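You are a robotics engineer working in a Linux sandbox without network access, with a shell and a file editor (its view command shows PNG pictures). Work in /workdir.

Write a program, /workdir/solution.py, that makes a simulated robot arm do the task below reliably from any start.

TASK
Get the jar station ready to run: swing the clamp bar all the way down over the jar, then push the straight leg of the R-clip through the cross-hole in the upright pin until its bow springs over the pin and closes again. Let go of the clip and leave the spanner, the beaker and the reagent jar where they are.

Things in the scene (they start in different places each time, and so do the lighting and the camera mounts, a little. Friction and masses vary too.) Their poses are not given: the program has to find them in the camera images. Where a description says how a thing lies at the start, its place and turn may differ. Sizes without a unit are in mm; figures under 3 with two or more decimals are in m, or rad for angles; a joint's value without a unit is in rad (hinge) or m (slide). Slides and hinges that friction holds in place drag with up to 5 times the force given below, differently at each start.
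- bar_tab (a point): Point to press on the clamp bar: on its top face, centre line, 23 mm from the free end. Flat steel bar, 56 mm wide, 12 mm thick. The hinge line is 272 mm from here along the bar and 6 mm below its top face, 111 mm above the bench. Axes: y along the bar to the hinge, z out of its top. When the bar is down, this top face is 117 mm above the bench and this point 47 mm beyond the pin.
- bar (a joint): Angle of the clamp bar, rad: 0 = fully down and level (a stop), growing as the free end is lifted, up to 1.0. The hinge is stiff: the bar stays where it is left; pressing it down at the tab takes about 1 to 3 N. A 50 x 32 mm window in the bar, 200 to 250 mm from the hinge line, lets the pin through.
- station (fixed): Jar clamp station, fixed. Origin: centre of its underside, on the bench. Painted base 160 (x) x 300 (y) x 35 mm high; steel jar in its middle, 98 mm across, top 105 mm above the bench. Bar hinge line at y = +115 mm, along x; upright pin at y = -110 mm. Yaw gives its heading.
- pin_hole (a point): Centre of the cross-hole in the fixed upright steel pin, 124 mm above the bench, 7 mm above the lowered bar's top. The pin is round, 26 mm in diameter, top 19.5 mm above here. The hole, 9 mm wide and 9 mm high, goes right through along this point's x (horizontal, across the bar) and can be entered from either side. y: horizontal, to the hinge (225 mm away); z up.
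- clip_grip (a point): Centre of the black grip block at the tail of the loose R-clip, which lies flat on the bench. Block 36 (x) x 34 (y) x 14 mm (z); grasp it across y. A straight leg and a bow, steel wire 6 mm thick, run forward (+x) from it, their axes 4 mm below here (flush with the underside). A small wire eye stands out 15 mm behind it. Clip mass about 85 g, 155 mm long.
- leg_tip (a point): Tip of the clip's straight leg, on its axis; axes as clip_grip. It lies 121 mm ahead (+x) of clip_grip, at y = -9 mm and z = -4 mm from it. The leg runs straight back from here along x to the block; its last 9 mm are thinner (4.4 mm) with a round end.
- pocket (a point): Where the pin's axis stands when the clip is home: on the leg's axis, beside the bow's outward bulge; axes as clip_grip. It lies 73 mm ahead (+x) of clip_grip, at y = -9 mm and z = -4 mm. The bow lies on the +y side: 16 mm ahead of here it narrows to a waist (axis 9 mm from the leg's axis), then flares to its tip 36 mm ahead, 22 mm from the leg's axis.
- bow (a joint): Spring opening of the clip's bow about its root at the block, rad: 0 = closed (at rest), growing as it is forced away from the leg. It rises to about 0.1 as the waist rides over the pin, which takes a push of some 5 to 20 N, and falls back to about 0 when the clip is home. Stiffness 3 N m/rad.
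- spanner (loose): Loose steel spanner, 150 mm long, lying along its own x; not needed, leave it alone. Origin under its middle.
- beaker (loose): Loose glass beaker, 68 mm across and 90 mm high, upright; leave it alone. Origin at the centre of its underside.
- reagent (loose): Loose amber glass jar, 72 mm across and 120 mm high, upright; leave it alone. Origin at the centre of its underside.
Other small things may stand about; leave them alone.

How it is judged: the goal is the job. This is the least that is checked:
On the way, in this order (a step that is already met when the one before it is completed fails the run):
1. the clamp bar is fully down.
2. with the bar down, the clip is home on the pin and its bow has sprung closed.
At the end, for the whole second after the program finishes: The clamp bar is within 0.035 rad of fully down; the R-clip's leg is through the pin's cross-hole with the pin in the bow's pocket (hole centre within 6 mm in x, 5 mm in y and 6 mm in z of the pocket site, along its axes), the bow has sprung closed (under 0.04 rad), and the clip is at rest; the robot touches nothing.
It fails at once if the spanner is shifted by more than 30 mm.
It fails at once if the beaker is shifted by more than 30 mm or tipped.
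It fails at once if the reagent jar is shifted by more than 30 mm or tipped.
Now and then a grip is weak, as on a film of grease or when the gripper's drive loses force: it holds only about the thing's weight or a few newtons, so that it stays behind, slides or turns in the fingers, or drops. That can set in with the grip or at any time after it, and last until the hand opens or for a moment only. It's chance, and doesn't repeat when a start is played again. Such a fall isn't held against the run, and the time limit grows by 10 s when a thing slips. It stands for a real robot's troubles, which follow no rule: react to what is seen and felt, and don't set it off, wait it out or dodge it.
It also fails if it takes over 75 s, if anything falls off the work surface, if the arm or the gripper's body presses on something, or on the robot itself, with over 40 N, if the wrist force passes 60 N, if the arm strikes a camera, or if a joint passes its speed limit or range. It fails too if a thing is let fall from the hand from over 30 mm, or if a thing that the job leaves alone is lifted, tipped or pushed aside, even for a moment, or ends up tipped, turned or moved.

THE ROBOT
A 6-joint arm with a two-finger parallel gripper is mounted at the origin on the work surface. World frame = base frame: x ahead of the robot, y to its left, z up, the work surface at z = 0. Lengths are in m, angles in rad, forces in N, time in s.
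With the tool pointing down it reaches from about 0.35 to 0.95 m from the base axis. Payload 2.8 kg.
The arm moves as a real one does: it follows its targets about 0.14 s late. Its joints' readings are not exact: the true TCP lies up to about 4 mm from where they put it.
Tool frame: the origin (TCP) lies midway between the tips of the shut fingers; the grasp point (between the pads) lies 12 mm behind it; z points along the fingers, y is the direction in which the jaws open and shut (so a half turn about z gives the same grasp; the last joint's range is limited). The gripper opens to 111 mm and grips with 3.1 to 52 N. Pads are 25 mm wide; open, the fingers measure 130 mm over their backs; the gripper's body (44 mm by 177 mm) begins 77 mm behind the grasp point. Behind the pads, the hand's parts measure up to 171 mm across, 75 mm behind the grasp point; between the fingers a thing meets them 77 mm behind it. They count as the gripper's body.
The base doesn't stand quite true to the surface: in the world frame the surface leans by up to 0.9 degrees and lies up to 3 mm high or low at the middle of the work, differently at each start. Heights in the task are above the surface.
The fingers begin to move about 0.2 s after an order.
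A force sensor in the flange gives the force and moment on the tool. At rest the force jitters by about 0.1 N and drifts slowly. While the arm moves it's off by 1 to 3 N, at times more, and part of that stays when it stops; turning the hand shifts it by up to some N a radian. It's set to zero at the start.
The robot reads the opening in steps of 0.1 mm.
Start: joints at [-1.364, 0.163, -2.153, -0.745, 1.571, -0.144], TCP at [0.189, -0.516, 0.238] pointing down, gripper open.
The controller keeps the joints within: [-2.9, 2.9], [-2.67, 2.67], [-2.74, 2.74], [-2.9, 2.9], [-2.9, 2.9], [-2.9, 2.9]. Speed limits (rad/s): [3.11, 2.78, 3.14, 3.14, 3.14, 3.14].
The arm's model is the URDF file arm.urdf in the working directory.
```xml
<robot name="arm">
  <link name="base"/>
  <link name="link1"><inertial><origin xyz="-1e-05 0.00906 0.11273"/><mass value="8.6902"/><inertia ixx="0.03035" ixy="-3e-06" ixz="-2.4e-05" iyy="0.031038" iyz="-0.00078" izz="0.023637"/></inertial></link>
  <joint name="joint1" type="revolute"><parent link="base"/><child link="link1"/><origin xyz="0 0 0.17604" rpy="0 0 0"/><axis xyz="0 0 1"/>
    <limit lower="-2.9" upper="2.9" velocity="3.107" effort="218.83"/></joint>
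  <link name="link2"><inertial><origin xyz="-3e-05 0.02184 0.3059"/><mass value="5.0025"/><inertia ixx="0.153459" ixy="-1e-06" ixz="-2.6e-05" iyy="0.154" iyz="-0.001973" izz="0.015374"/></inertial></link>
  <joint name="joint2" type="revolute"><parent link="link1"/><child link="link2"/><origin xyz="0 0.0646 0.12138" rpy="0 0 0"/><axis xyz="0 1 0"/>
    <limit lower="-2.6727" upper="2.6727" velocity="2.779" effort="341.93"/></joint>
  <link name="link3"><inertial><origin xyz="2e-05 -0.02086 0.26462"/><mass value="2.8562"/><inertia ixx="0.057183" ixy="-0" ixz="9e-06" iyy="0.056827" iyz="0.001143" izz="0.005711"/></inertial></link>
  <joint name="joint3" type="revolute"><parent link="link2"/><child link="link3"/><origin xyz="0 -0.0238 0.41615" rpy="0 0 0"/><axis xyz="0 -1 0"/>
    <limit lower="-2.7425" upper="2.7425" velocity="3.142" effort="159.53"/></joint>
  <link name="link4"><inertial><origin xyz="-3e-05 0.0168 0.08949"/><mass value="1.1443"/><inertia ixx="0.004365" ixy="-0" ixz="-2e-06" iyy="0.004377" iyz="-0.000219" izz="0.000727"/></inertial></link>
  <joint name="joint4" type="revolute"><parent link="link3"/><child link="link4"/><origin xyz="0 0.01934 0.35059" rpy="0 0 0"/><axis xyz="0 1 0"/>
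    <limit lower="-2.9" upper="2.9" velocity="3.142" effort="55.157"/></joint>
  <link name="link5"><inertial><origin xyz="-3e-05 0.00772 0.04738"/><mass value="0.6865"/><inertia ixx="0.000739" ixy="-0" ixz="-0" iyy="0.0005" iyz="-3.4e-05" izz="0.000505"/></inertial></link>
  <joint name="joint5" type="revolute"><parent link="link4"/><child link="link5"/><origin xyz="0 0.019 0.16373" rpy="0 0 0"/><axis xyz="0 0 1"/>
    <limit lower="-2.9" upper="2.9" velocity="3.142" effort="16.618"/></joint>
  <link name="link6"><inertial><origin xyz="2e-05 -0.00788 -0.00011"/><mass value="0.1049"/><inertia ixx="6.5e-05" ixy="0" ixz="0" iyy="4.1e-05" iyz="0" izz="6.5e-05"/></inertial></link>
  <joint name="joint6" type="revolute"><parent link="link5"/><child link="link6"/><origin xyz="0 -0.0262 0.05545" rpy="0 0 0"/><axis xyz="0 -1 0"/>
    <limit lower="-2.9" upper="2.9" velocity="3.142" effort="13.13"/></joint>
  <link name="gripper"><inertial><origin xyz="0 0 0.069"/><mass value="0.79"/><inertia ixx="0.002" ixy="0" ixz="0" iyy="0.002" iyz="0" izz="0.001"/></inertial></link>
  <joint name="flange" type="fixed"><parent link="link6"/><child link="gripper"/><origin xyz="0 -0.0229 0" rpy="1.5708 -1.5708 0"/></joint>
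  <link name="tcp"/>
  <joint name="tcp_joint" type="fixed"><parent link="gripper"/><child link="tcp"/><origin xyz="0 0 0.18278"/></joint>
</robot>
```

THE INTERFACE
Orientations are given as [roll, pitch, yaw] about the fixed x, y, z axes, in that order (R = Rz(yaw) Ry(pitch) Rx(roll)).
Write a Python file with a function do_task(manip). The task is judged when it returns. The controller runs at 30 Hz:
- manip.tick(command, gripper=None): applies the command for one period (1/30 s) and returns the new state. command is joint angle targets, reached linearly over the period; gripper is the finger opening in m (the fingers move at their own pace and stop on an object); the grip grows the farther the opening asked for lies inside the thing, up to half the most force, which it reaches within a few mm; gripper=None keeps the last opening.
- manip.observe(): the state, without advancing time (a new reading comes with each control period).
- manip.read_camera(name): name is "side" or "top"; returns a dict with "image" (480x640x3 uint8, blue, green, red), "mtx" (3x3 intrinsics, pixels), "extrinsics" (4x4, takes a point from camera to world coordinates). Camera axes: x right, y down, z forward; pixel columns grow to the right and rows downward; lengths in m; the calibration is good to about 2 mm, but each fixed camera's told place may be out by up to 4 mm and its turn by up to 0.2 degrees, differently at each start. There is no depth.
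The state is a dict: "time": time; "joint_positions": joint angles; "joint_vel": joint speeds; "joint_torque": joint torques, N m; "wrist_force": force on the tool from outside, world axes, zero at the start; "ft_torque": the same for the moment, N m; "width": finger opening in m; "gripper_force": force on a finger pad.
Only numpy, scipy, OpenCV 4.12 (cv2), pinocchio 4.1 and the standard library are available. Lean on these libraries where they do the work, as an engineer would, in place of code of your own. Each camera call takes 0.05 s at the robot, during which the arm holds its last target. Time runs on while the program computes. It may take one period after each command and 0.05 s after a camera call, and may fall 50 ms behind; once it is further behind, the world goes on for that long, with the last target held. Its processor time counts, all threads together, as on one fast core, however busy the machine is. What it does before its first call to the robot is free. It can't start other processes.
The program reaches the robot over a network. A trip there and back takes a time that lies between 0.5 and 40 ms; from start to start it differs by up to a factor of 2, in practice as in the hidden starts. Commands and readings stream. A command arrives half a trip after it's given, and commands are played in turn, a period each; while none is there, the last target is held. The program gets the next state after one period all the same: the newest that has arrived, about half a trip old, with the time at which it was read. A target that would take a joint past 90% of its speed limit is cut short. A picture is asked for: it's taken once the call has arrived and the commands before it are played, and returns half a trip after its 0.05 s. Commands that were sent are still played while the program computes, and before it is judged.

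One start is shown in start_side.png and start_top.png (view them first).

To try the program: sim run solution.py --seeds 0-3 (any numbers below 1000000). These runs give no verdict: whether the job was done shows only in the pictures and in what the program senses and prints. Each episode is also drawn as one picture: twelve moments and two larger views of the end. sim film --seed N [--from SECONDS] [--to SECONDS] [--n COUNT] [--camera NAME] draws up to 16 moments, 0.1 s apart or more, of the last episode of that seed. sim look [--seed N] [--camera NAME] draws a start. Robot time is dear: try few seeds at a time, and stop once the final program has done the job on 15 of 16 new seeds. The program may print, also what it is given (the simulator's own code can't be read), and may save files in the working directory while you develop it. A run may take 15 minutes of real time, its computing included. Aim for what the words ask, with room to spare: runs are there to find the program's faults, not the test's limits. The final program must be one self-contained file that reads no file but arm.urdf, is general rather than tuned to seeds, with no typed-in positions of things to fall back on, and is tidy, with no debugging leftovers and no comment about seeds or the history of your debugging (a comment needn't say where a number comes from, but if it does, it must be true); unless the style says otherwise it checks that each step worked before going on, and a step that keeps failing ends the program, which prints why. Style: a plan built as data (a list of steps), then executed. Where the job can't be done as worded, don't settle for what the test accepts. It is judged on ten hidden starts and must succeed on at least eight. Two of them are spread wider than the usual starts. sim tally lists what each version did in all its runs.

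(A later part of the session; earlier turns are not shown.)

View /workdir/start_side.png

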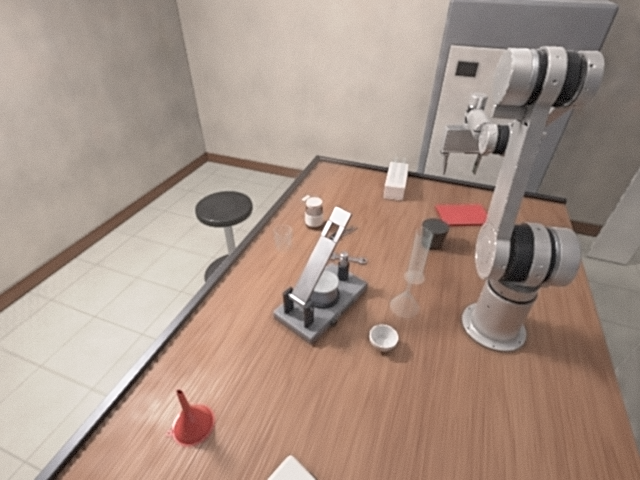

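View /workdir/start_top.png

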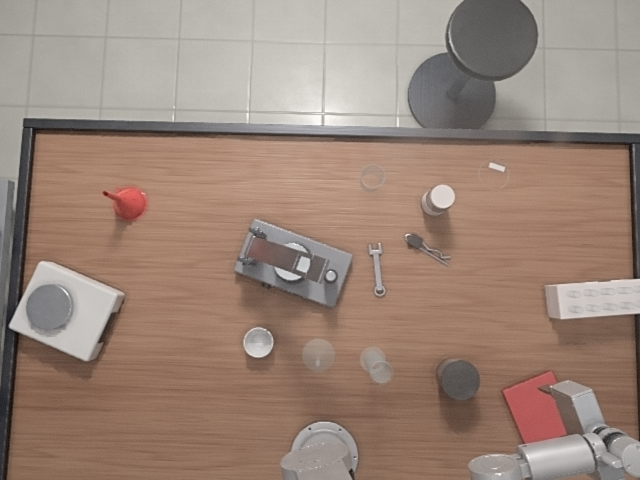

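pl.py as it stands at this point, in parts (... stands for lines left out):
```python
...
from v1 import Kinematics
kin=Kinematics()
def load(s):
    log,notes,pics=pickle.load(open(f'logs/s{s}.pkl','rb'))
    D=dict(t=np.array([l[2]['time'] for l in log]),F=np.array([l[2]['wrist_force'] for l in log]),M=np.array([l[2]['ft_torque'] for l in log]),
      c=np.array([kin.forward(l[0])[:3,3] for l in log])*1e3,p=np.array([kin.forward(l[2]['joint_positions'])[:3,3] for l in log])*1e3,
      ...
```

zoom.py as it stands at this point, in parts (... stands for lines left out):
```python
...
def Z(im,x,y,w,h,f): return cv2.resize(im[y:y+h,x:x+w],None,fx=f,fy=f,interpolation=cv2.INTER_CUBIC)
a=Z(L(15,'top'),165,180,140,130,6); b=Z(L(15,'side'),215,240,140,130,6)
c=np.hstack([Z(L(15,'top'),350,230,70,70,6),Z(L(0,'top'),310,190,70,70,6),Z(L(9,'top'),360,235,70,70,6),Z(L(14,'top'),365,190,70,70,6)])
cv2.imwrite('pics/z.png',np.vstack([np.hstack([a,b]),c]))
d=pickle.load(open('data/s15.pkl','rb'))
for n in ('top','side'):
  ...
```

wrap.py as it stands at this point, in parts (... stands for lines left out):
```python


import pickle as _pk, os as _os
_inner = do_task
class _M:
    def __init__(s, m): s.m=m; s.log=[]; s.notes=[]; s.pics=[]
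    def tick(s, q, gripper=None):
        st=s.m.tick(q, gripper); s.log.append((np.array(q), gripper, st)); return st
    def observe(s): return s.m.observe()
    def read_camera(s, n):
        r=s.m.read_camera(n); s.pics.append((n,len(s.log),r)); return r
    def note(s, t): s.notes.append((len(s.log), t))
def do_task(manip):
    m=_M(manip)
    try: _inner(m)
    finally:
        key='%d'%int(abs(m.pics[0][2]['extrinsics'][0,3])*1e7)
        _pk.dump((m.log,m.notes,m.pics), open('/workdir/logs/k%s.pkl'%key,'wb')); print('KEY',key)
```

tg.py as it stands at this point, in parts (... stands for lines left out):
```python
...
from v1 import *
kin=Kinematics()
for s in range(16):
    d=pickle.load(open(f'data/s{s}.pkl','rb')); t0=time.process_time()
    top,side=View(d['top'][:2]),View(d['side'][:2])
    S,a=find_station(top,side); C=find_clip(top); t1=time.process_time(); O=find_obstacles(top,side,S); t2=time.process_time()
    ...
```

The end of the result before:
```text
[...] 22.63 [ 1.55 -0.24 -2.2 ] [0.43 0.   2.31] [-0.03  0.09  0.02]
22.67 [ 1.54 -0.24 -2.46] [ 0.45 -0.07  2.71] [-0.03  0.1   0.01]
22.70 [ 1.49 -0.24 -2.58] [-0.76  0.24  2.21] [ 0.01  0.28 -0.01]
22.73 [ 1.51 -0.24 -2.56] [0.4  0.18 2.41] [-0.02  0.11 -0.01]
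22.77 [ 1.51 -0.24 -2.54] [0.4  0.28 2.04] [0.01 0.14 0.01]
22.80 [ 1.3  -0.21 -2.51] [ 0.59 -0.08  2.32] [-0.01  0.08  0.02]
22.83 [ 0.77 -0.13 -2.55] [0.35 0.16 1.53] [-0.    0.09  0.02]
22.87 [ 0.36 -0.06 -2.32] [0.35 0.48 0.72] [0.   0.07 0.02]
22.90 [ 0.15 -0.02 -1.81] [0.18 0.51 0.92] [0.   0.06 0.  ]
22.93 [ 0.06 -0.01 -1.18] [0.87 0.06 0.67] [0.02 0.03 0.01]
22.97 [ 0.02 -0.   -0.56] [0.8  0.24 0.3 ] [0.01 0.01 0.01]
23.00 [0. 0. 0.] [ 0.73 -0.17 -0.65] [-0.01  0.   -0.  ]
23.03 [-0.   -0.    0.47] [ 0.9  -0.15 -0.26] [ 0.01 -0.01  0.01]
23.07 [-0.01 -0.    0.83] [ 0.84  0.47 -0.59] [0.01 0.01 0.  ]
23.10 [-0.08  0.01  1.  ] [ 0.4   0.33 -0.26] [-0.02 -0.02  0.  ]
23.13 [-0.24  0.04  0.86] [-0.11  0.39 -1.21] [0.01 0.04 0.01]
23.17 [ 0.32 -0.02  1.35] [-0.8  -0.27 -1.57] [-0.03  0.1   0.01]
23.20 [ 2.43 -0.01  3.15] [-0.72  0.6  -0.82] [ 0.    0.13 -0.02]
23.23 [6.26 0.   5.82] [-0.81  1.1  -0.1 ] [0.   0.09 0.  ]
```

```bash
cd /workdir; cat > chk.py <<'E'


def novelty(view, references):
    """How strongly each pixel shows a slim thing that none of the reference pictures shows."""
    def detail(v):
        layers = np.dstack([np.log(v.light + 15), 1.5 * v.tint])
        return cv2.GaussianBlur(layers, (0, 0), 0.7) - cv2.blur(layers, (13, 13))

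    now = detail(view)
    change = np.min([np.linalg.norm(now - detail(r), axis=2) for r in references], axis=0)
    return np.minimum(change, 0.25) / 0.25


def wire_evidence(view, layer, frames):
    """For each pose of the clip, how much more the layer shows on its wires than beside them."""
    wires = np.vstack([along(w, 4 * MM) for w in WIRES[:2]])
    wires = wires[wires[:, 0] > 45 * MM]
    pixels = view.project([apply(T, wires) for T in frames])
    heading = view.project([apply(T, wires + 10 * MM * X) for T in frames]) - pixels
    across = 8 * heading[..., ::-1] * [1, -1] / np.linalg.norm(heading, axis=-1, keepdims=True)
    scores = []
    for shift in np.reshape(grid(3, 1.5), (2, -1)).T:  # allows for the calibration error
        on, left, right = (sample(layer, pixels + shift + side * across) for side in (0, -1, 1))
        scores.append(np.mean(on - np.maximum(left, right), axis=1))
    return np.max(scores, axis=0)


def depth_on_pin(top, entry):
    """How far the leg's tip is past the pin's axis, for a clip hanging in the hole; else None."""
    x, y = grid(27 * MM, 2 * MM)
    outside = np.maximum(np.abs(x) - BLOCK_HALF[0], np.abs(y) - BLOCK_HALF[1])
    keep = (np.abs(outside) > 2 * MM) & (outside < 9 * MM)
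    points, block = np.column_stack([x[keep], y[keep], np.full(keep.sum(), 4 * MM)]), outside[keep] < 0
    options = [(depth, yaw) for depth in np.arange(0, 60, 1.5) * MM for yaw in np.arange(-0.12, 0.13, 0.02)]
    frames = [entry @ pose(y=-HANG_ANGLE, z=yaw) @ pose(depth * X - LEG_TIP) for depth, yaw in options]
    seen = np.log(sample(top.light, top.project([apply(T, points) for T in frames])) + 10)
    contrast = np.percentile(seen[:, ~block], 25, axis=1) - np.percentile(seen[:, block], 85, axis=1)
    step = np.minimum(seen[:, ~block], np.median(seen[:, ~block], axis=1, keepdims=True)).mean(axis=1) - seen[:, block].mean(axis=1)
    best = step.argmax()
    return options[best], step[best], contrast[best]
E
cat > t3.py <<'E'
from pl import *
from v1 import *
import time
HANG_ANGLE=0.1
exec(open('chk.py').read())
np.set_printoptions(precision=2,suppress=True,linewidth=200)
ims=[]
for s in (1,2,3):
    log,n,pics=pickle.load(open(f'logs/s{s}.pkl','rb')); I=pics[-1][2]
    S=[p for p in pics if p[0]=='side']; T=[p for p in pics if p[0]=='top']
    V=lambda l:View([p[2] for p in l])
    for nm,cur,refs in (('low side',S[4:5],[S[:2]]),('low top',T[2:3],[T[:2]]),('hover',S[5:7],[S[:2],S[2:4]])):
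        C=kin.forward(log[cur[0][1]-1][0])@inverse(I['hold']); v=V(cur); t=time.process_time(); L=novelty(v,[V(r) for r in refs])
        print(s,nm,wire_evidence(v,L,[C@pose(y=a) for a in np.radians(np.arange(-10,111,10))]),time.process_time()-t)
        u=v.project(C[:3,3]).astype(int); ims.append(cv2.resize(L[u[1]-50:u[1]+50,u[0]-50:u[0]+50]*255,None,fx=3,fy=3))
    e=I['station']@pose(HOLE,z=np.pi); print(depth_on_pin(V(T[-2:]),e),depth_on_pin(V(T[-2:]),e@pose(z=np.pi)),depth_on_pin(V(T[:2]),e))
cv2.imwrite('pics/z.png',np.vstack([np.hstack(ims[i::3]) for i in range(3)]))
E
python3 t3.py
```

View /workdir/pics/z.png

```text
1 low side [ 0.3   0.39  0.36  0.32  0.32  0.13 -0.1  -0.2  -0.08  0.    0.1   0.21  0.25] 0.04362812299999996
1 low top [ 0.06  0.2   0.16  0.15  0.1   0.07  0.04  0.06  0.01  0.09  0.2   0.05 -0.02] 0.03635385999999996
1 hover [ 0.38  0.33  0.2  -0.02 -0.13 -0.2  -0.11 -0.05 -0.04 -0.    0.04  0.05 -0.05] 0.05245312199999996
((np.float64(0.045), np.float64(0.12000000000000005)), np.float32(0.22850227), np.float32(0.09255028)) ((np.float64(0.0195), np.float64(-0.019999999999999976)), np.float32(0.04264784), np.float32(-0.034920216)) ((np.float64(0.0165), np.float64(-0.09999999999999999)), np.float32(0.016997337), np.float32(-0.027184486))
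2 low side [ 0.25  0.24  0.23  0.22  0.2   0.12 -0.01 -0.1  -0.05 -0.    0.04  0.12  0.17] 0.040943714000000186
2 low top [0.32 0.32 0.27 0.3  0.27 0.29 0.27 0.2  0.05 0.04 0.01 0.34 0.14] 0.03030177600000017
2 hover [ 0.26  0.36  0.3   0.28  0.13 -0.11 -0.11 -0.1  -0.05 -0.04 -0.03  0.02  0.05] 0.044315592000000015
((np.float64(0.048), np.float64(2.7755575615628914e-17)), np.float32(0.59183073), np.float32(0.5010991)) ((np.float64(0.021), np.float64(-0.12)), np.float32(0.13667345), np.float32(-0.037245274)) ((np.float64(0.048), np.float64(0.06000000000000005)), np.float32(0.058022976), np.float32(-0.0227952))
3 low side [ 0.27  0.22  0.06  0.   -0.13 -0.15 -0.17 -0.17 -0.08  0.02  0.08  0.15  0.23] 0.03798472300000011
3 low top [0.21 0.24 0.2  0.17 0.13 0.16 0.15 0.18 0.09 0.24 0.3  0.33 0.18] 0.03825392400000016
3 hover [ 0.44  0.49  0.4  -0.07 -0.11 -0.07 -0.02 -0.    0.   -0.   -0.   -0.    0.05] 0.06355612200000005
((np.float64(0.0495), np.float64(0.040000000000000036)), np.float32(0.48475933), np.float32(0.41756725)) ((np.float64(0.021), np.float64(-0.12)), np.float32(0.13561726), np.float32(-0.14083624)) ((np.float64(0.0), np.float64(-0.07999999999999999)), np.float32(0.029127121), np.float32(-0.02578497))
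[ WARN:0@1.662] global loadsave.cpp:1063 imwrite_ Unsupported depth image for selected encoder is fallbacked to CV_8U.
```

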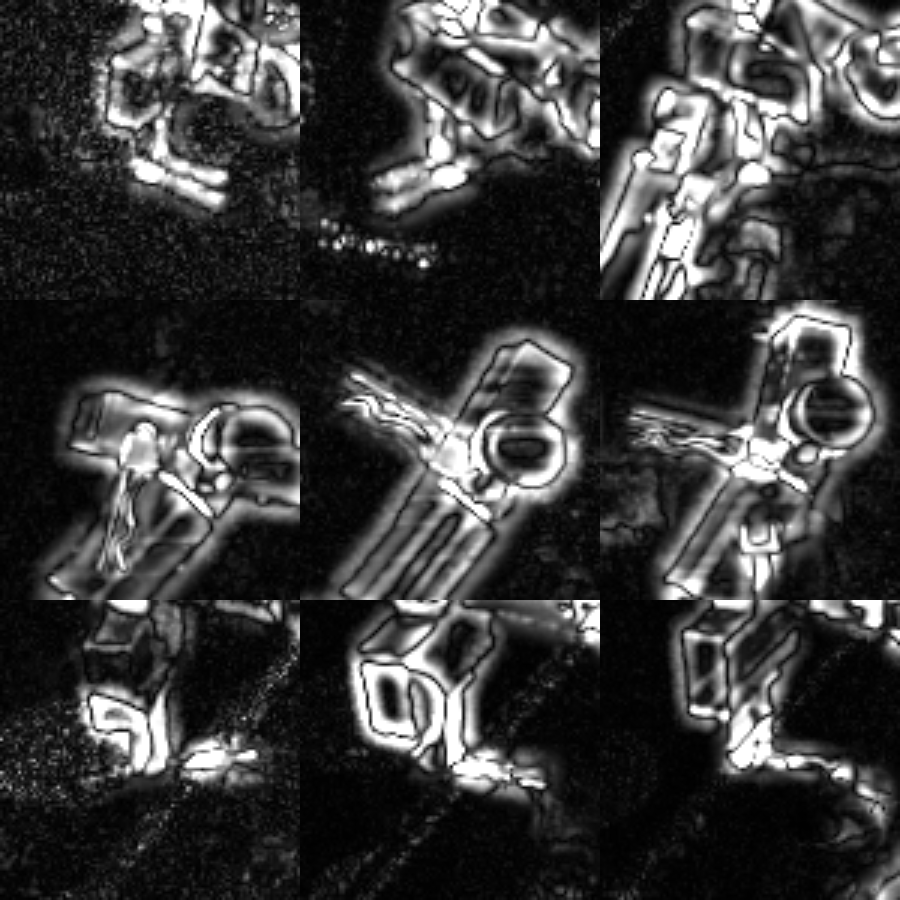

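```bash
cd /workdir; cat > t2.py <<'E'
from pl import *
np.set_printoptions(precision=3,suppress=True,linewidth=200)
for s in (1,2,3):
    D,n,pics=load(s); I=pics[-1][2]; R=I['clip'][:3,:3]; N={t:j for j,t in n}; a=N['t_bench']; print(s)
    F0=D['F'][a+3:a+20].mean(0);M0=D['M'][a+3:a+20].mean(0)
    for k in range(a-10,N['carry']+5,6): print('%.2f z %.0f'%(D['t'][k],D['p'][k,2]),(D['F'][k:k+6].mean(0)-F0)@R,(D['M'][k:k+6].mean(0)-M0)@R)
    R=I['seat'][:3,:3]; k=N['release']
    print('before release',(D['M'][k-8:k].mean(0)-D['M'][k+10:k+18].mean(0))@R)
E
python3 t2.py
```

```text
1
10.97 z 29 [ 0.422 -0.047 -0.088] [-0.006 -0.005  0.007]
11.17 z 7 [ 0.269 -0.129  0.093] [ 0.001  0.    -0.001]
11.37 z 10 [-0.145 -0.181 -0.119] [0.003 0.    0.003]
11.57 z 11 [ 0.111  0.064 -0.147] [-0.004 -0.005  0.005]
11.77 z 7 [0.007 0.038 0.279] [ 0.001  0.004 -0.008]
11.97 z 5 [-0.509  0.281  0.271] [ 0.009  0.008 -0.002]
12.17 z 4 [-0.116 -0.22   0.584] [-0.003  0.018 -0.001]
12.37 z 2 [ 5.014 -2.811  8.338] [-0.3   -1.046 -0.195]
12.57 z 1 [ 6.511 -3.409  9.419] [-0.349 -1.287 -0.238]
12.77 z 3 [ 0.522 -0.287  0.717] [-0.003  0.001 -0.003]
12.97 z 3 [ 0.186 -0.154  0.712] [-0.001  0.009 -0.001]
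13.17 z 3 [ 0.332 -0.368  0.073] [-0.004  0.013 -0.001]
13.37 z 4 [ 0.104 -0.37  -0.312] [0.    0.021 0.005]
13.72 z 4 [-0.365 -0.202 -2.076] [-0.006  0.008  0.005]
13.92 z 20 [ 0.05  -0.213 -0.273] [-0.003  0.017  0.008]
14.12 z 43 [-0.188 -0.368 -0.652] [-0.007  0.019  0.005]
14.47 z 40 [ 0.042 -0.798 -1.693] [0.008 0.036 0.005]
14.67 z 44 [-0.456 -0.283 -2.461] [0.014 0.039 0.006]
14.87 z 96 [-0.378  0.833 -0.984] [-0.005  0.011  0.006]
15.07 z 178 [ 0.143  0.574 -0.581] [0.007 0.031 0.001]
15.27 z 240 [ 0.095 -0.366 -0.201] [-0.002  0.015  0.002]
15.47 z 258 [ 0.836  0.678 -1.629] [ 0.048 -0.039 -0.   ]
before release [-0.003  0.632 -0.021]
2
11.16 z 27 [-0.15   0.417 -0.406] [ 0.018 -0.006  0.002]
11.36 z 8 [-0.466  0.395 -0.258] [-0.013 -0.005  0.014]
11.56 z 10 [-0.064  0.37  -0.549] [-0.009  0.002 -0.002]
11.76 z 11 [ 0.015 -0.105  0.295] [-0.002 -0.005  0.002]
11.96 z 9 [ 0.001 -0.197  0.179] [0.008 0.002 0.   ]
12.16 z 6 [ 0.034 -0.277 -0.084] [-0.001  0.001  0.001]
12.36 z 5 [-0.055 -0.382  0.154] [ 0.011 -0.003 -0.006]
12.56 z 3 [-0.425 -0.264  0.297] [ 0.007  0.001 -0.004]
12.76 z 2 [-0.32   0.221  0.506] [ 0.008 -0.003  0.01 ]
12.96 z 1 [-0.204 -0.058  0.419] [ 0.011 -0.002  0.005]
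13.16 z -1 [-0.263  0.202  0.395] [0.006 0.004 0.006]
13.36 z -2 [-0.465  0.465  1.359] [ 0.108 -0.018  0.006]
13.56 z -3 [ 0.137  7.748 12.46 ] [ 1.962 -0.191 -0.004]
13.76 z -2 [-0.269 -0.224 -0.442] [-0.008 -0.006  0.005]
13.96 z -2 [-0.035 -0.049 -0.567] [-0.008 -0.002  0.004]
14.16 z -2 [ 0.215 -0.125 -1.133] [ 0.008  0.017 -0.008]
14.36 z -2 [ 0.358 -0.024 -1.417] [-0.008  0.025 -0.009]
14.69 z -1 [ 0.011  0.319 -2.291] [-0.002  0.014 -0.   ]
14.89 z 16 [-0.673  0.892 -0.672] [-0.014  0.013  0.   ]
15.09 z 37 [ 0.185  0.555 -0.704] [0.001 0.014 0.001]
15.43 z 34 [-0.104  0.308 -1.104] [-0.004  0.018 -0.006]
15.63 z 40 [ 1.066  0.175 -1.558] [-0.03   0.023 -0.003]
15.83 z 94 [ 0.347 -0.335 -1.352] [-0.01   0.018  0.009]
16.03 z 177 [-0.207  0.399 -0.97 ] [-0.019  0.013  0.003]
16.23 z 237 [ 0.171 -0.436 -0.447] [-0.01   0.016 -0.001]
16.43 z 253 [-0.705  0.261 -1.726] [0.008 0.045 0.   ]
before release [-0.002  0.008  0.002]
3
10.58 z 24 [-0.474 -0.352 -1.709] [-0.01   0.003  0.004]
10.78 z 4 [ 0.038 -0.114  0.274] [-0.005  0.005  0.001]
10.98 z 6 [ 0.041 -0.247  0.271] [-0.007  0.002  0.002]
11.18 z 7 [ 0.012  0.093 -0.128] [0.002 0.002 0.002]
11.38 z 8 [-0.047  0.129 -0.076] [ 0.004 -0.004 -0.005]
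11.58 z 6 [-0.15  -0.208  0.129] [-0.006  0.002  0.006]
11.78 z 2 [-0.253 -0.387  0.035] [-0.008 -0.001 -0.001]
11.98 z 1 [-0.111 -0.442  0.218] [-0.005 -0.009  0.003]
12.18 z -1 [-0.199 -0.446  0.388] [-0.004 -0.005  0.002]
12.38 z -2 [0.03  0.762 2.025] [ 0.171 -0.067  0.02 ]
12.58 z -3 [ 4.593 15.233 18.226] [ 2.494 -1.007  0.169]
12.78 z -3 [ 2.403  5.521 10.004] [ 0.805 -0.521  0.078]
12.98 z -3 [ 0.131 -1.058  0.723] [-0.193 -0.016 -0.01 ]
13.18 z -3 [-0.108 -0.41  -0.245] [-0.048 -0.008  0.   ]
13.54 z -1 [ 0.162 -0.318 -1.586] [-0.009  0.014  0.003]
13.74 z 3 [-1.151 -0.209 -1.192] [-0.009  0.021 -0.005]
13.94 z 32 [ 0.072  0.15  -0.255] [-0.019  0.021  0.003]
14.30 z 37 [-0.017 -0.893 -0.358] [-0.03   0.021  0.012]
14.50 z 34 [-0.369 -0.308 -2.351] [-0.006  0.016  0.005]
14.70 z 60 [-0.626  0.466 -1.563] [-0.03   0.023  0.006]
14.90 z 131 [-1.02   0.432 -1.158] [-0.035  0.023 -0.002]
15.10 z 209 [-0.1   -0.139  1.263] [-0.02   0.018  0.004]
15.30 z 248 [-0.346 -0.591 -0.978] [-0.009  0.021  0.005]
before release [-0.001  0.026 -0.004]
```

```bash
cd /workdir; python3 - <<'E'
s=open('p1.py').read()
head=s[:s.index("def find_clip(top):")]
head=head.replace("from collections import namedtuple","from collections import Counter, namedtuple")
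head=head.replace("WIRE_RADIUS = 3 * MM\n","""WIRE_RADIUS = 3 * MM
HOME_DEPTH = LEG_TIP[0] - POCKET[0]  # depth: how far the leg's tip is past the pin's axis
BOW_DEPTH = 12 * MM  # short of this depth the bow is clear of the pin
HANG_ANGLE = 0.11  # let go in the hole, the clip sags by the leg's play
OVERTURNED_PITCH = 0.08  # upside down on the bench, it rests on its block and its tips
""")
head=head.replace("JOINT_SPEED = 1.6\n","JOINT_SPEED = 1.8\n").replace("FORCE_NOISE, MOMENT_NOISE = 0.5, 0.015  # while creeping\n","FORCE_NOISE, MOMENT_NOISE = 0.5, 0.06  # while creeping; the moment's includes friction at the contact\nTRAVEL_HEIGHT = 0.26  # even a dangling clip clears the jars\nGRIP_OPENING = 10 * MM\n")
vision='''def find_clip(top):
    """The pose of the clip lying on the bench, either way up."""
    grey, middle = top.greyness(19), 45 * MM

    def silhouette(cell, border, up):
        x, y = grid(0.1, cell)
        distance = clip_distance(x + middle, up * y)
        shape = ndimage.gaussian_filter(np.clip(0.5 - distance / cell, 0, 1), 2.5 * MM / cell)
        return x, y, shape, distance < border

    cell = 4 * MM
    _, _, shape, near = silhouette(cell, 14 * MM, 1)
    template = (shape - shape[near].mean()) * near
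    guesses = matches(top.plan(grey, 5 * MM, cell), cell, template + template[::-1],
                      np.radians(np.arange(0, 360, 8)), 30)
    steps = np.vstack([np.zeros(3), np.diag([2 * MM, 2 * MM, 0.03])])
    fits = []
    for up in (1, -1):
        x, y, shape, near = silhouette(2 * MM, 10 * MM, up)
        points = np.column_stack([x[near], y[near], np.where(np.abs(x[near] + middle) < 22 * MM, 8 * MM, 3 * MM)])

        def cost(p):
            seen = sample(grey, top.project(apply(flat(p), points)))
            return -np.corrcoef(seen, shape[near])[0, 1] if seen.std() > 0 else 0.0

        for p in sorted(guesses, key=cost)[:3]:
            fit = optimize.minimize(cost, p, method="Nelder-Mead", options=dict(initial_simplex=p + steps, xatol=5e-4))
            fits.append((-fit.fun, up, fit.x))
    score, up, p = max(fits, key=lambda fit: fit[0])
    if score < 0.76:
        raise StepFailed("the clip is not to be seen lying on the bench")
    clip = flat(p, BLOCK_HALF[2]) @ pose(-middle * X)
    return clip if up > 0 else clip @ pose(1.5 * MM * Z, y=OVERTURNED_PITCH, x=np.pi)


def clip_droops(view, references, clip):
    """Whether the wires of the held clip show hanging down rather than where they should be."""
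    def detail(v):
        layers = np.dstack([np.log(v.light + 15), 1.5 * v.tint])
        return cv2.GaussianBlur(layers, (0, 0), 0.7) - cv2.blur(layers, (13, 13))

    now = detail(view)
    new = np.minimum(np.min([np.linalg.norm(now - detail(r), axis=2) for r in references], axis=0) / 0.25, 1)
    wires = np.vstack([along(w, 4 * MM) for w in WIRES[:2]])
    wires = wires[wires[:, 0] > 45 * MM]
    pitches = np.radians(np.arange(-10, 111, 10))
    frames = [clip @ pose(y=np.sign(clip[2, 2]) * pitch) for pitch in pitches]
    pixels = view.project([apply(T, wires) for T in frames])
    heading = view.project([apply(T, wires + 10 * MM * X) for T in frames]) - pixels
    across = 8 * heading[..., ::-1] * [1, -1] / np.linalg.norm(heading, axis=-1, keepdims=True)
    scores = []
    for shift in np.reshape(grid(3, 1.5), (2, -1)).T:  # allows for the calibration error
        on, left, right = (sample(new, pixels + shift + side * across) for side in (0, -1, 1))
        scores.append(np.mean(on - np.maximum(left, right), axis=1))
    scores = np.max(scores, axis=0)
    return scores[pitches > 0.4].max() > max(scores[pitches < 0.1].max(), 0.05) + 0.1


def hanging(entry, depth, yaw=0.0):
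    """The pose of a clip let go in the hole; entry is at the hole's centre, with the clip's axes."""
    return entry @ pose(y=-np.sign(entry[2, 2]) * HANG_ANGLE, z=yaw) @ pose(depth * X - LEG_TIP)


def depth_on_pin(top, entry):
    """The depth of a clip hanging in the hole, from where its black block shows; None if it doesn't."""
    x, y = grid(27 * MM, 2 * MM)
    outside = np.maximum(np.abs(x) - BLOCK_HALF[0], np.abs(y) - BLOCK_HALF[1])
    keep = np.abs(outside) > 2 * MM
    points = np.column_stack([x[keep], y[keep], np.full(keep.sum(), 4 * MM * np.sign(entry[2, 2]))])
    block = outside[keep] < 0
    options = [(depth, yaw) for depth in np.arange(0, 66) * MM for yaw in np.arange(-0.16, 0.17, 0.02)]
    seen = np.log(sample(top.light, top.project([apply(hanging(entry, *o), points) for o in options])) + 10)
    around = np.minimum(seen[:, ~block], np.median(seen[:, ~block], axis=1, keepdims=True))
    contrast = around.mean(axis=1) - seen[:, block].mean(axis=1)
    return options[contrast.argmax()][0] if contrast.max() > 0.15 else None


def find_obstacles(top, side, station):
    """Points filling what stands on the bench: the hull of the two views, and the closed station."""
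    cell, levels = 6 * MM, np.arange(0, 0.23, 0.01)
    masks = []
    for view in (top, side):
        tint = cv2.GaussianBlur(view.tint, (0, 0), 1)
        thing = ((view.greyness(61) > 0.27) | (tint < 0.12) | (tint > 0.7)).astype(np.uint8)
        thing = cv2.morphologyEx(thing, cv2.MORPH_OPEN, np.ones((2, 2), np.uint8))
        masks.append(cv2.morphologyEx(thing, cv2.MORPH_CLOSE, np.ones((7, 7), np.uint8)))
    solid = np.array([top.plan(masks[0], z, cell) & side.plan(masks[1], z, cell) for z in levels]) > 0
    standing = solid & (np.cumsum(solid, axis=0) > 0.7 * np.arange(1, len(levels) + 1)[:, None, None])
    height = np.max(standing * levels[:, None, None], axis=0)

    # Slim things are tools lying flat. Glass shows poorly, so wide things count as a beaker's height at least.
    footprint = ndimage.binary_fill_holes(top.plan(masks[0], 0, cell))
    disc = cv2.getStructuringElement(cv2.MORPH_ELLIPSE, (9, 9))
    wide = ndimage.binary_dilation(ndimage.binary_opening(footprint, disc), iterations=2)
    height = np.where(wide, np.where(height > 0.03, np.maximum(height, 0.09), height), footprint * levels[1])

    xy = SEARCH_AREA[0] + np.dstack(np.indices(height.shape)[::-1]) * cell
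    x, y, _ = apply(inverse(station), np.dstack([xy, height])).transpose(2, 0, 1)
    beyond_base = np.maximum(np.abs(x) - BASE_HALF[0], np.abs(y) - BASE_HALF[1])
    height[beyond_base < 35 * MM] = 0
    height[beyond_base < 0] = BASE_TOP + 5 * MM
    height[(np.abs(x) < BAR_HALF_WIDTH) & (y < HINGE[1]) & (y > HINGE[1] - BAR_LENGTH)] = BAR_TOP + 5 * MM
    height[(np.abs(x) < 50 * MM) & (np.abs(y) < 50 * MM)] = BAR_TOP + 5 * MM
    height[(np.abs(x) < 50 * MM) & (np.abs(y - HINGE[1]) < 20 * MM)] = BAR_TOP + 15 * MM
    height[np.hypot(x, y - HOLE[1]) < PIN_RADIUS] = HOLE[2] + PIN_ABOVE_HOLE
    k, rows, cols = np.nonzero(levels[1:, None, None] <= height + 1e-6)
    return np.column_stack([xy[rows, cols], levels[1:][k]])


'''
arm=s[s.index("# ---------------------------------------------------------------- arm"):s.index("    def touch(")]
arm=arm.replace('''    def clearance(self, q, opening, points):
        """The least distance from the points to boxes around the fingers, the hand and the wrist."""
        tool = self.forward(q)
        wrist = self.data.oMi[4].homogeneous
        finger = (PAD_HALF_WIDTH / MM, opening / 2 / MM + 10)
        boxes = [(tool, (0, 0, -15), (*finger, 15), 0),
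                 (tool, (0, 0, -58), (finger[0] + 2, finger[1] + 12, 30), 0),
''','''    def crowding(self, tool, opening, obstacles):
        """A cost that grows as the hand or wrist nears obstacles, or the arm the ends of its reach."""
        q = self.solve(tool)
        if q is None:
            return np.inf
        self.forward(q)
        wrist = self.data.oMi[4].homogeneous
        points = obstacles[np.linalg.norm(obstacles - apply(tool, -0.1 * Z), axis=1) < 0.33]
        # Rounded boxes, in mm: frame, centre, half sizes, radius.
        boxes = [(tool, (0, 0, -15), (13, opening / 2 / MM + 10, 15), 0),
                 (tool, (0, 0, -58), (15, opening / 2 / MM + 22, 30), 0),
''').replace('''        return np.min(gaps, axis=0) * MM
''','''        reach = np.hypot(*wrist[:2, 3])
        return np.sum(np.maximum(1 - np.min(gaps, axis=0) / 22, 0) ** 2) + (max(0.2 - reach, reach - 0.66, 0) / 0.02) ** 2
''')
arm=arm.replace('''        self.q = np.array(self.state["joint_positions"])
''','''        self.q = self.start = np.array(self.state["joint_positions"])
''')
a=arm.index("    def wait("); b=arm.index("    def trace(")
arm=arm[:a]+'''    def wait(self, seconds, gripper=None):
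        for _ in range(max(1, round(seconds / PERIOD))):
            self.tick(self.q, gripper)

    def look(self, name):
        return View([self.manip.read_camera(name) for _ in range(2)])

    def turn_joints(self, goal, seconds=None):
        start = self.q
        travel = np.max(np.abs(goal - start) * [1.4, 1.4, 1.4, 1, 1, 0.85])
        ticks = round((seconds or max(1.9 * travel / JOINT_SPEED, np.sqrt(travel), 0.2)) / PERIOD)
        for i in range(1, ticks + 1):
            self.tick(start + smooth(i / ticks) * (goal - start))

    def rise(self, height=TRAVEL_HEIGHT):
        if self.target[2, 3] < height - MM:
            self.move(at_height(self.target, height), limit=45)

    def travel(self, T, load=np.zeros(3)):
        """Rise and swing over to above T, keeping the tool and a point it carries at travel height."""
        height = max(TRAVEL_HEIGHT, T[2, 3])
        for _ in range(2):
            start, goal = self.kin.follow(at_height(self.target, height), self.q), self.kin.solve(at_height(T, height))
            if start is None or goal is None:
                raise StepFailed("the pose is out of reach")
            path = [self.kin.forward(q) for q in np.linspace(start, goal, 12)]
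            sag = TRAVEL_HEIGHT - 0.02 - min(apply(P, [load, np.zeros(3)])[:, 2].min() for P in path)
            if sag <= 0:
                break
            height += sag
        self.rise(self.kin.forward(start)[2, 3])
        self.turn_joints(goal)

    def descend(self, T):
        """Come straight down to just above something hard. Fast moves overshoot, so the last bit is slow."""
        self.move(shifted(T, 18 * MM * Z))
        self.move(T, speed=0.04)
        self.arrive(1.5 * MM)

'''+arm[b:]
a=arm.index("        start = self.q\n        for i in range(1, 11)"); b=arm.index("        self.arrive(0.7")
arm=arm[:a]+"        self.turn_joints(back, 0.35)\n        self.wait(0.2)\n        self.turn_joints(goal, 0.2)\n"+arm[b:]
arm+='''    def touch(self, direction, distance, speed, point=np.zeros(3), threshold=0.0):
        """Creep until a point of the tool meets something, then unload; gives the tool's pose at first contact."""
        read, noise = self.gauge(direction, point)
        threshold = max(threshold, 4 * noise)
        start, depths, loads = self.target, [], []

        def creep(depth):
            self.step_to(shifted(start, depth * direction))
            depths.append((self.tool - start)[:3, 3] @ direction)
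            loads.append(read())

        for depth in np.arange(0, distance, speed * PERIOD):
            creep(depth)
            rest = np.median(loads[:max(len(loads) - 8, 3)])
            if loads[-1] - rest > 2 * threshold or min(loads[-2:]) - rest > threshold:
                break
        else:
            raise StepFailed("nothing was felt where expected")
        felt = depths[-1]
        for i in range(int(1.5 / PERIOD)):
            creep(felt - 5 * MM)
            if i > 5 and (loads[-1] - rest < 0.4 * threshold or depths[-1] < felt - 3 * MM):
                break
        return shifted(start, kink(np.array(depths), np.array(loads) - rest) * direction)


def kink(depths, loads):
    """The depth from which the load grows in proportion."""
    near = depths > depths.max() - 8 * MM
    onsets = depths.max() - np.arange(0.1, 4, 0.1) * MM
    ramps = np.maximum(depths[near] - onsets[:, None], 0)
    return onsets[np.argmax(ramps @ loads[near] / np.linalg.norm(ramps, axis=1))]


'''
head=head.replace('''def apply(T''','''def at_height(T, z):
    return shifted(T, (z - T[2, 3]) * Z)


def apply(T''')
job='''# ---------------------------------------------------------------- the job

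class Job:
    """What is known of the scene, and the actions the plan is made of."""

    def __init__(self, manip):
        self.arm = Arm(manip)
        self.kin = self.arm.kin
        self.top = self.side = None  # the latest pictures with the arm out of the way
        self.backdrop = None  # a side picture of the closed station
        self.station = self.bar_angle = self.obstacles = None
        self.level = 0.0  # the bench's height under the station, as the arm reckons it
        self.pick = self.opening = None  # the tool's pose and opening for taking the clip
        self.hold = None  # the tool's pose in the held clip's frame
        self.entry = None  # the hole's centre with the seated clip's axes, as the camera sees it
        self.hole = None  # the same as the arm reckons it, refined by touch
        self.depth = None  # of a clip left hanging in the hole

    # -- the bar

    def survey(self):
        self.top, self.side = self.arm.look("top"), self.arm.look("side")
        self.station, self.bar_angle = find_station(self.top, self.side)
        self.obstacles = find_obstacles(self.top, self.side, self.station)

    def lower_bar(self):
        arm, first, last = self.arm, self.bar_angle + 0.13, 0.045

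        def on_tab(angle, turn):
            tab = apply(bar_pose(angle), (0, -PRESS_RADIUS, BAR_HALF_THICK))
            return self.station @ pose(tab, x=np.pi, z=turn)

        def wrist_turn(turn):
            q = self.kin.solve(on_tab(first, turn))
            return np.inf if q is None else abs(q[5])

        turn = min((0, np.pi), key=wrist_turn)
        above = shifted(on_tab(first, turn), 0.04 * Z)
        arm.wait(PERIOD, gripper=0.0)
        arm.travel(above)
        arm.move(on_tab(first, turn))
        loads = arm.trace(lambda s: on_tab(first + s * (last - first), turn), 1 + 1.4 * first, limit=35)
        drag = max(np.median(loads[len(loads) // 2:, 2]), 0)
        self.level = arm.touch(-Z, 28 * MM, 0.006, threshold=drag + 5)[2, 3] - BAR_TOP
        if self.level > 11 * MM:
            raise StepFailed("the bar stopped short of level")

    # -- taking the clip

    def plan_grasp(self):
        """Find the clip; choose the hand's lean and the side of the hole that leave the most room."""
        clip = find_clip(self.top)
        local = apply(inverse(clip), self.obstacles)
        own = np.linalg.norm(local, axis=1) < 0.15
        own[own] = (clip_distance(*local[own, :2].T) < 14 * MM) & (self.obstacles[own, 2] < 15 * MM)
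        self.obstacles = self.obstacles[~own]
        upright = pose((*clip[:2, 3], 0), z=np.arctan2(clip[1, 0], clip[0, 0]))
        best = (np.inf,)
        for lean in np.radians([0, 10, -10, 20, -20, 30, -30, 40, -40]):
            for turn in (0, np.pi):
                awkward = (lean / 0.2) ** 2
                if awkward >= best[0]:
                    continue
                fingertips = (-15 * MM * np.sin(lean), 0, 1.5 * MM + PAD_HALF_WIDTH * abs(np.sin(lean)))
                pick = upright @ pose(fingertips, y=lean, x=np.pi, z=turn)
                hold = inverse(clip) @ pick
                taking, opening = min((self.kin.crowding(pick, mm * MM, self.obstacles) + tight, mm * MM)
                                      for mm, tight in ((80, 0), (68, 1), (58, 6)))
                for side in (0, np.pi):
                    entry = self.station @ pose(HOLE, z=side, x=0 if clip[2, 2] > 0 else np.pi)
                    placing = max(self.kin.crowding(entry @ pose(np.array(tip) * MM - LEG_TIP) @ hold, 0.04, self.obstacles)
                                  for tip in ((55, 0, 0), (-45, 0, 0), (26, 45, 0)))
                    cost = awkward + taking + placing + 0.3 * (entry[:3, 0] @ entry[:3, 3] > 0)
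                    if cost < best[0]:
                        best = (cost, pick, opening, hold, entry)
        if not np.isfinite(best[0]):
            raise StepFailed("the clip is out of reach")
        _, self.pick, self.opening, self.hold, self.entry = best
        self.hole = shifted(self.entry, self.level * Z)

    def grip(self):
        arm = self.arm
        arm.rise(0.17)
        arm.wait(PERIOD, gripper=self.opening)
        arm.travel(self.pick)
        self.backdrop = arm.look("side")
        arm.descend(shifted(self.pick, (self.level + 6 * MM) * Z))
        bench = arm.touch(-Z, 20 * MM, 0.0055, threshold=2.5)
        arm.step_to(shifted(bench, 1.5 * MM * Z))
        self.close_on_block()

    def close_on_block(self):
        """Shut the fingers; once more if the block sits askew between them."""
        arm = self.arm
        for retry in (False, True):
            if retry:
                arm.wait(0.35, gripper=42 * MM)
            arm.wait(0.35, gripper=GRIP_OPENING)
            for _ in range(int(1.5 / PERIOD)):
                before = arm.width
                arm.wait(2 * PERIOD)
                if before - arm.width < 0.15 * MM:
                    break
            if arm.width < 2 * BLOCK_HALF[1] + 0.35 * MM:
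                break
        self.check_held()

    def check_held(self):
        if abs(self.arm.width - 2 * BLOCK_HALF[1]) > 2 * MM:
            raise StepFailed(f"the clip's block is not in the fingers (opening {self.arm.width / MM:.1f} mm)")

    # -- finding the hole

    def tip_at(self, depth, aside, above):
        """The tool's pose for a place of the leg's tip, in mm from the hole's centre; aside is to the bow's side."""
        tip = np.array([depth, aside, above * np.sign(self.hole[2, 2])]) * MM
        return self.hole @ pose(tip - LEG_TIP) @ self.hold

    def on_leg(self, back):
        """The point of the leg so many mm back from its tip, in the tool's frame."""
        return apply(inverse(self.hold), LEG_TIP - back * MM * X)

    def feel(self, direction, expected, doubt, speed, back):
        """Touch the pin with the leg and correct the hole's place by how far that was from expected."""
        self.arm.arrive()
        gap = (expected - self.arm.target)[:3, 3] @ direction
        contact = self.arm.touch(direction, gap + doubt + 4 * MM, speed, self.on_leg(back))
        self.check_held()
        error = (contact - expected)[:3, 3] @ direction
        if abs(error) > doubt:
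            raise StepFailed(f"the pin was felt {abs(error) / MM:.0f} mm from where it should be")
        self.hole = shifted(self.hole, error * direction)
        return error

    def carry(self):
        arm = self.arm
        arm.travel(self.tip_at(26, 38, 0), self.on_leg(0))
        arm.arrive(3 * MM)
        self.check_held()
        if clip_droops(arm.look("side"), (self.side, self.backdrop), arm.tool @ inverse(self.hold)):
            raise StepFailed("the clip has turned in the fingers")

    def feel_side(self):
        self.arm.move(self.tip_at(26, 38, 40), limit=12)
        self.arm.move(self.tip_at(26, 38, 9), speed=0.06, limit=10)
        self.feel(-self.hole[:3, 1], self.tip_at(26, (PIN_RADIUS + WIRE_RADIUS) / MM, 9), 19 * MM, 0.014, 26)

    def feel_top(self):
        self.arm.move(self.tip_at(22, 23, 36), limit=12)
        self.arm.move(self.tip_at(20, 0, 34), limit=12)
        droop = -self.feel(-Z, self.tip_at(20, 0, (PIN_ABOVE_HOLE + WIRE_RADIUS) / MM), 10 * MM, 0.009, 20)
        if abs(droop) > 3 * MM:  # more than the heights are in doubt: the clip is pitched in the fingers
            pivot = LEG_TIP - 20 * MM * X
            pitch = np.sign(self.hole[2, 2]) * droop / pivot[0]
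            self.hold = pose(pivot, y=-pitch) @ pose(-pivot) @ self.hold

    def feel_front(self):
        self.arm.move(self.tip_at(-34, 0, 30), limit=12)
        self.arm.move(self.tip_at(-33, 0, 10), limit=12)
        self.feel(self.hole[:3, 0], self.tip_at(-PIN_RADIUS / MM, 0, 10), 18 * MM, 0.013, 0)

    # -- seating the clip

    def insert(self):
        start = -PIN_RADIUS - 4 * MM
        self.arm.preload(self.tip_at(start / MM, 0, 0), self.hole[:3, 0])
        self.push(start)

    def push(self, start):
        """Push the clip from a depth to home. It is only left there if the leg is felt to be in the hole."""
        arm = self.arm
        gauges = [arm.gauge(self.hole[:3, axis], self.on_leg(20))[0] for axis in (0, 1)]
        readings = []
        for _ in range(4):
            arm.wait(PERIOD)
            readings.append([read() for read in gauges])
        rest, loads = np.mean(readings, axis=0), []
        for depth in np.linspace(start, HOME_DEPTH, int((HOME_DEPTH - start) / (0.016 * PERIOD)) + 2):
            arm.step_to(self.tip_at(depth / MM, 0, 0))
            loads.append([read() for read in gauges] - rest)
            ahead, aside = loads[-1]
            if depth < BOW_DEPTH and start < 0 and (max(ahead, abs(aside)) > 5 or np.median(loads[-10:], axis=0)[0] > 2):
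                arm.move(self.tip_at(-35, 0, 0), speed=0.05)
                raise StepFailed("the leg missed the hole")
            if ahead > 28 or abs(arm.width - 2 * BLOCK_HALF[1]) > 2 * MM:
                arm.step_to(shifted(arm.tool, -MM * self.hole[:3, 0]))
                break
        arm.wait(0.3)
        if start < 0 and np.abs(ndimage.median_filter(loads, (5, 1))).max() < 1.5 and arm.width > GRIP_OPENING + 2 * MM:
            try:
                arm.touch(self.hole[:3, 1], 7 * MM, 0.01, self.on_leg(40))
            except StepFailed:
                arm.move(self.tip_at(-35, 0, 0), speed=0.05)
                raise StepFailed("the bow never met the pin") from None

    def release(self):
        self.arm.wait(0.6, gripper=60 * MM)
        if self.arm.width < 45 * MM:
            raise StepFailed("the fingers did not open")

    def inspect(self):
        self.stand_back()
        self.depth = depth_on_pin(self.top, self.entry)
        if self.depth is None:
            raise ClipElsewhere("the clip is not on the pin")
        if self.depth < HOME_DEPTH - 7 * MM:
            raise StepFailed(f"the clip is {(HOME_DEPTH - self.depth) / MM:.0f} mm short of home")

    def check_bar(self):
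        _, angle = fit_bar((self.top, self.side), self.station)
        if angle > 0.05:
            raise StepFailed(f"the bar stands at {angle:.2f} rad")

    # -- recovering

    def stand_back(self):
        """Take the hand out of the cameras' way and look afresh."""
        arm = self.arm
        arm.rise()
        away = self.kin.follow(at_height(self.kin.forward(arm.start), TRAVEL_HEIGHT + 0.03), arm.start)
        arm.turn_joints(np.r_[away[:5], arm.q[5]])
        arm.wait(0.15)
        self.top, self.side = arm.look("top"), arm.look("side")

    def let_go(self):
        self.arm.wait(0.6, gripper=self.opening)
        self.stand_back()

    def go_up(self):
        self.arm.rise()

    def free_place(self):
        """The roomiest pose on the bench for the clip, about as the hand now points it."""
        clip = self.arm.target @ inverse(self.hold)
        heading = np.arctan2(clip[1, 0], clip[0, 0]) - np.arctan2(clip[1, 3], clip[0, 3])
        things = spatial.cKDTree(self.obstacles[self.obstacles[:, 2] < 15 * MM, :2])
        needed = np.array([(x, 0, 0) for x in np.arange(-0.04, 0.17, 0.02)] + [(0, y, 0) for y in (-0.04, 0.04)])
        places = [pose(z=azimuth) @ pose((radius, 0, self.level + BLOCK_HALF[2]), z=heading + turn, x=0 if clip[2, 2] > 0 else np.pi)
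                  for azimuth in np.arange(-0.75, 0.2, 0.06) for radius in np.arange(0.46, 0.75, 0.04)
                  for turn in (0, -0.6, 0.6, -1.2, 1.2)]
        room = np.array([things.query(apply(T, needed)[:, :2])[0].min() for T in places])
        costs = [(self.kin.crowding(places[i] @ self.hold, 0.06, self.obstacles) - room[i] / 0.01
                  if self.kin.solve(pose(places[i][:3, 0] * LEG_TIP[0] + 0.14 * Z) @ places[i] @ self.hold) is not None
                  else np.inf, i) for i in np.argsort(-room)[:25]]
        cost, best = min(costs)
        if not np.isfinite(cost):
            raise StepFailed("there is no free place for the clip")
        return places[best]

    def lay_down(self):
        """Lay the clip flat on the bench, however it hangs, by swinging its block down about its tip."""
        arm = self.arm
        if arm.width > GRIP_OPENING + 2 * MM:
            place = self.free_place()
            forward, length = place[:3, 0], LEG_TIP[0]

            def on_arc(angle):
                return shifted(place @ self.hold, length * (1 - np.cos(angle)) * forward + (length * np.sin(angle) + 10 * MM) * Z)

            arm.travel(on_arc(np.pi / 2), self.on_leg(0))
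            arm.move(shifted(on_arc(np.pi / 2), 20 * MM * (forward + Z)))
            arm.move(on_arc(np.pi / 2), speed=0.08)
            with suppress(StepFailed):  # stopped early, the clip is on the bench all the same
                arm.trace(lambda s: on_arc((1 - s) * np.pi / 2), 2.0)
                arm.step_to(shifted(arm.touch(-Z, 20 * MM, 0.006, threshold=6), MM * Z))
        self.let_go()

    def push_again(self):
        """Take a new grip on the clip where it hangs in the hole, level it and push."""
        arm, depth = self.arm, self.depth
        grasp = hanging(self.hole, depth) @ self.hold
        arm.wait(PERIOD, gripper=75 * MM)
        arm.travel(grasp)
        arm.descend(grasp)
        self.close_on_block()
        arm.move(self.tip_at(depth / MM, 0, 0), speed=0.05)
        arm.arrive(MM)
        self.push(depth)


# A step that fails is followed by its next untried recovery: an action, and the step to resume at.
Step = namedtuple("Step", "name action recoveries")
LOOK_AGAIN = (Job.stand_back, "survey the bench")
FIND_AGAIN = (Job.stand_back, "plan the grasp")
GRIP_AGAIN = (Job.let_go, "plan the grasp")
FEEL_AGAIN = (Job.go_up, "carry the clip to the pin")
START_AGAIN = (Job.lay_down, "plan the grasp")
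PUSH_AGAIN = (Job.push_again, "let go")

PLAN = [
    Step("survey the bench", Job.survey, [LOOK_AGAIN]),
    Step("lower the bar", Job.lower_bar, [LOOK_AGAIN] * 2),
    Step("plan the grasp", Job.plan_grasp, [FIND_AGAIN] * 2),
    Step("grip the clip", Job.grip, [GRIP_AGAIN] * 3),
    Step("carry the clip to the pin", Job.carry, [START_AGAIN] * 3),
    Step("feel the pin's side", Job.feel_side, [START_AGAIN] * 2),
    Step("feel the pin's top", Job.feel_top, [START_AGAIN] * 2),
    Step("feel the pin's front", Job.feel_front, [START_AGAIN] * 2),
    Step("push the clip home", Job.insert, [FEEL_AGAIN, START_AGAIN]),
    Step("let go", Job.release, [(Job.release, "let go")]),
    Step("see that the clip is on the pin", Job.find_on_pin, [FIND_AGAIN] * 2),
    Step("see that the clip is home", Job.check_home, [PUSH_AGAIN] * 3),
    Step("see that the bar is down", Job.check_bar, []),
]


def do_task(manip):
    job, failures, index = Job(manip), Counter(), 0
    while index < len(PLAN):
        step = PLAN[index]
        try:
            step.action(job)
            index += 1
        except StepFailed as why:
            print(f"{job.arm.state['time']:.1f} s: could not {step.name}: {why}")
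            if failures[step.name] == len(step.recoveries):
                print("Giving up: there is nothing left to try for this step.")
                return
            recover, resume = step.recoveries[failures[step.name]]
            failures[step.name] += 1
            index = [s.name for s in PLAN].index(resume)
            try:
                recover(job)
            except StepFailed as why:
                print(f"The recovery failed too: {why}")
    print(f"Done: the bar is down and the clip is home (seen {abs(job.depth - HOME_DEPTH) / MM:.0f} mm from it).")
'''
job=job.replace('''    def inspect(self):
        self.stand_back()
        self.depth = depth_on_pin(self.top, self.entry)
        if self.depth is None:
            raise ClipElsewhere("the clip is not on the pin")
''','''    def find_on_pin(self):
        self.stand_back()
        self.depth = depth_on_pin(self.top, self.entry)
        if self.depth is None:
            raise StepFailed("its block does not show there")

    def check_home(self):
''')
head=head.replace("namedtuple\n\nimport cv2","namedtuple\nfrom contextlib import suppress\n\nimport cv2")
open('solution.py','w').write(head+vision+arm+job)
w='''

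import pickle as _pk, os as _os
_inner = do_task
class _M:
    def __init__(s, m): s.m=m; s.log=[]; s.notes=[]; s.pics=[]; s.job=None; s.step=''; s.t0=0; s.g=None; s.fault=None
    def tick(s, q, gripper=None):
        if gripper is not None: s.g=gripper
        if s.fault: gripper=s.fault(s)
        st=s.m.tick(q, gripper); s.log.append((np.array(q), gripper, st)); return st
    def observe(s): return s.m.observe()
    def read_camera(s, n):
        r=s.m.read_camera(n); s.pics.append((n,len(s.log),r)); return r
def _w(name,f):
    def g(job,*a):
        m=job.arm.manip; m.job=job; m.step=name; m.t0=len(m.log); m.notes.append((len(m.log),name)); r=f(job,*a)
        if name=='plan_grasp': print('  lean %.0f open %.0f far %d up %d level %.1f'%(np.degrees(np.arctan2(-job.hold[0,2],-job.hold[2,2]*np.sign(job.entry[2,2]))),job.opening/MM,job.entry[0,0]<0,job.entry[2,2]>0,job.level/MM),job.pick[:2,3].round(3))
        return r
    return g
PLAN=[Step(s.name,_w(s.action.__name__,s.action),[(_w(r.__name__,r),t) for r,t in s.recoveries]) for s in PLAN]
_feel=Job.feel
def _f(j,*a):
    e=_feel(j,*a); print('  %s %.1f'%(j.arm.manip.step,e/MM),end=''); return e
Job.feel=_f
def do_task(manip):
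    m=_M(manip); m.fault=globals().get('FAULT')
    try: _inner(m)
    finally:
        key='%d'%int(abs(m.pics[0][2]['extrinsics'][0,3])*1e7); j=m.job
        m.pics.append(('info',0,{k:getattr(j,k) for k in ('station','hole','entry','hold','pick','depth')}))
        _pk.dump((m.log,m.notes,m.pics), open('/workdir/logs/k%s.pkl'%key,'wb')); print('KEY',key)
'''
open('wrap.py','w').write(w)
E
sed -i 's/from v1 import/from solution import/' pl.py
cat > tg.py <<'E'
import pickle,time,sys
from solution import *
class M:
    def __init__(s,d): s.d=d; s.i=0
    def observe(s): return s.d['s']
    def read_camera(s,n): s.i+=1; return s.d[n][s.i%4]
for s in range(16):
    j=Job(M(pickle.load(open(f'data/s{s}.pkl','rb')))); t0=time.process_time(); j.survey(); t1=time.process_time(); j.plan_grasp(); t2=time.process_time()
    j.arm.q=j.kin.solve(j.tip_at(26,38,100)); P=j.free_place()
    print(s,'lean %.0f open %.0f far %d up %d'%(np.degrees(np.arctan2(-j.hold[0,2],-j.hold[2,2])),j.opening/MM,j.entry[0,0]<0,j.entry[2,2]>0),j.pick[:2,3].round(3),'%.1f'%j.kin.crowding(j.pick,j.opening,j.obstacles),'free',P[:2,3].round(2),P[:2,0].round(1),np.diff([t0,t1,t2,time.process_time()]).round(2))
E
python3 tg.py
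```

```text
0 lean -0 open 80 far 1 up 1 [ 0.642 -0.097] 0.0 free [ 0.58 -0.05] [-0.9 -0.5] [0.33 0.28 0.18]
1 lean 0 open 80 far 0 up 1 [ 0.486 -0.368] 0.0 free [ 0.42 -0.27] [-0.1 -1. ] [0.27 0.31 0.16]
2 lean -0 open 80 far 1 up 1 [ 0.438 -0.245] 0.0 free [ 0.49 -0.31] [-0.8  0.6] [0.26 0.29 0.18]
3 lean -0 open 80 far 1 up 1 [ 0.571 -0.26 ] 0.0 free [ 0.45 -0.42] [-0.8 -0.5] [0.25 0.3  0.21]
4 lean -0 open 80 far 1 up 1 [ 0.423 -0.16 ] 0.0 free [ 0.58 -0.05] [-1.  -0.2] [0.26 0.29 0.14]
5 lean -10 open 80 far 1 up 1 [ 0.643 -0.04 ] 0.0 free [ 0.57 -0.47] [-1.   0.1] [0.28 0.41 0.19]
6 lean 20 open 80 far 0 up 1 [ 0.45  -0.237] 0.0 free [ 0.44 -0.32] [-0.1 -1. ] [0.26 0.51 0.21]
7 lean 0 open 80 far 1 up 1 [ 0.566 -0.336] 0.0 free [ 0.57 -0.41] [-1.  -0.1] [0.28 0.26 0.13]
8 lean 20 open 80 far 0 up 1 [ 0.439 -0.068] 2.7 free [ 0.44 -0.15] [1. 0.] [0.25 0.57 0.18]
9 lean -0 open 80 far 1 up 1 [ 0.57  -0.191] 0.1 free [ 0.45 -0.37] [-0.3  1. ] [0.27 0.28 0.22]
10 lean 30 open 80 far 1 up 1 [ 0.494 -0.188] 1.5 free [ 0.43 -0.17] [-0.  1.] [0.25 0.7  0.11]
11 lean -0 open 80 far 1 up 1 [0.62  0.032] 0.0 free [ 0.58 -0.02] [-1.  -0.2] [0.25 0.28 0.16]
12 lean -20 open 80 far 0 up 1 [ 0.465 -0.266] 1.5 free [ 0.35 -0.29] [0.9 0.4] [0.27 0.74 0.16]
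13 lean -0 open 80 far 1 up 1 [ 0.656 -0.124] 0.0 free [ 0.48 -0.45] [-0.9 -0.4] [0.25 0.28 0.18]
14 lean 20 open 80 far 1 up 1 [ 0.684 -0.218] 1.0 free [ 0.51 -0.42] [-0.5  0.9] [0.27 0.61 0.16]
15 lean -10 open 80 far 1 up 1 [ 0.53  -0.202] 0.0 free [ 0.53 -0.11] [-0.6  0.8] [0.25 0.43 0.14]
```

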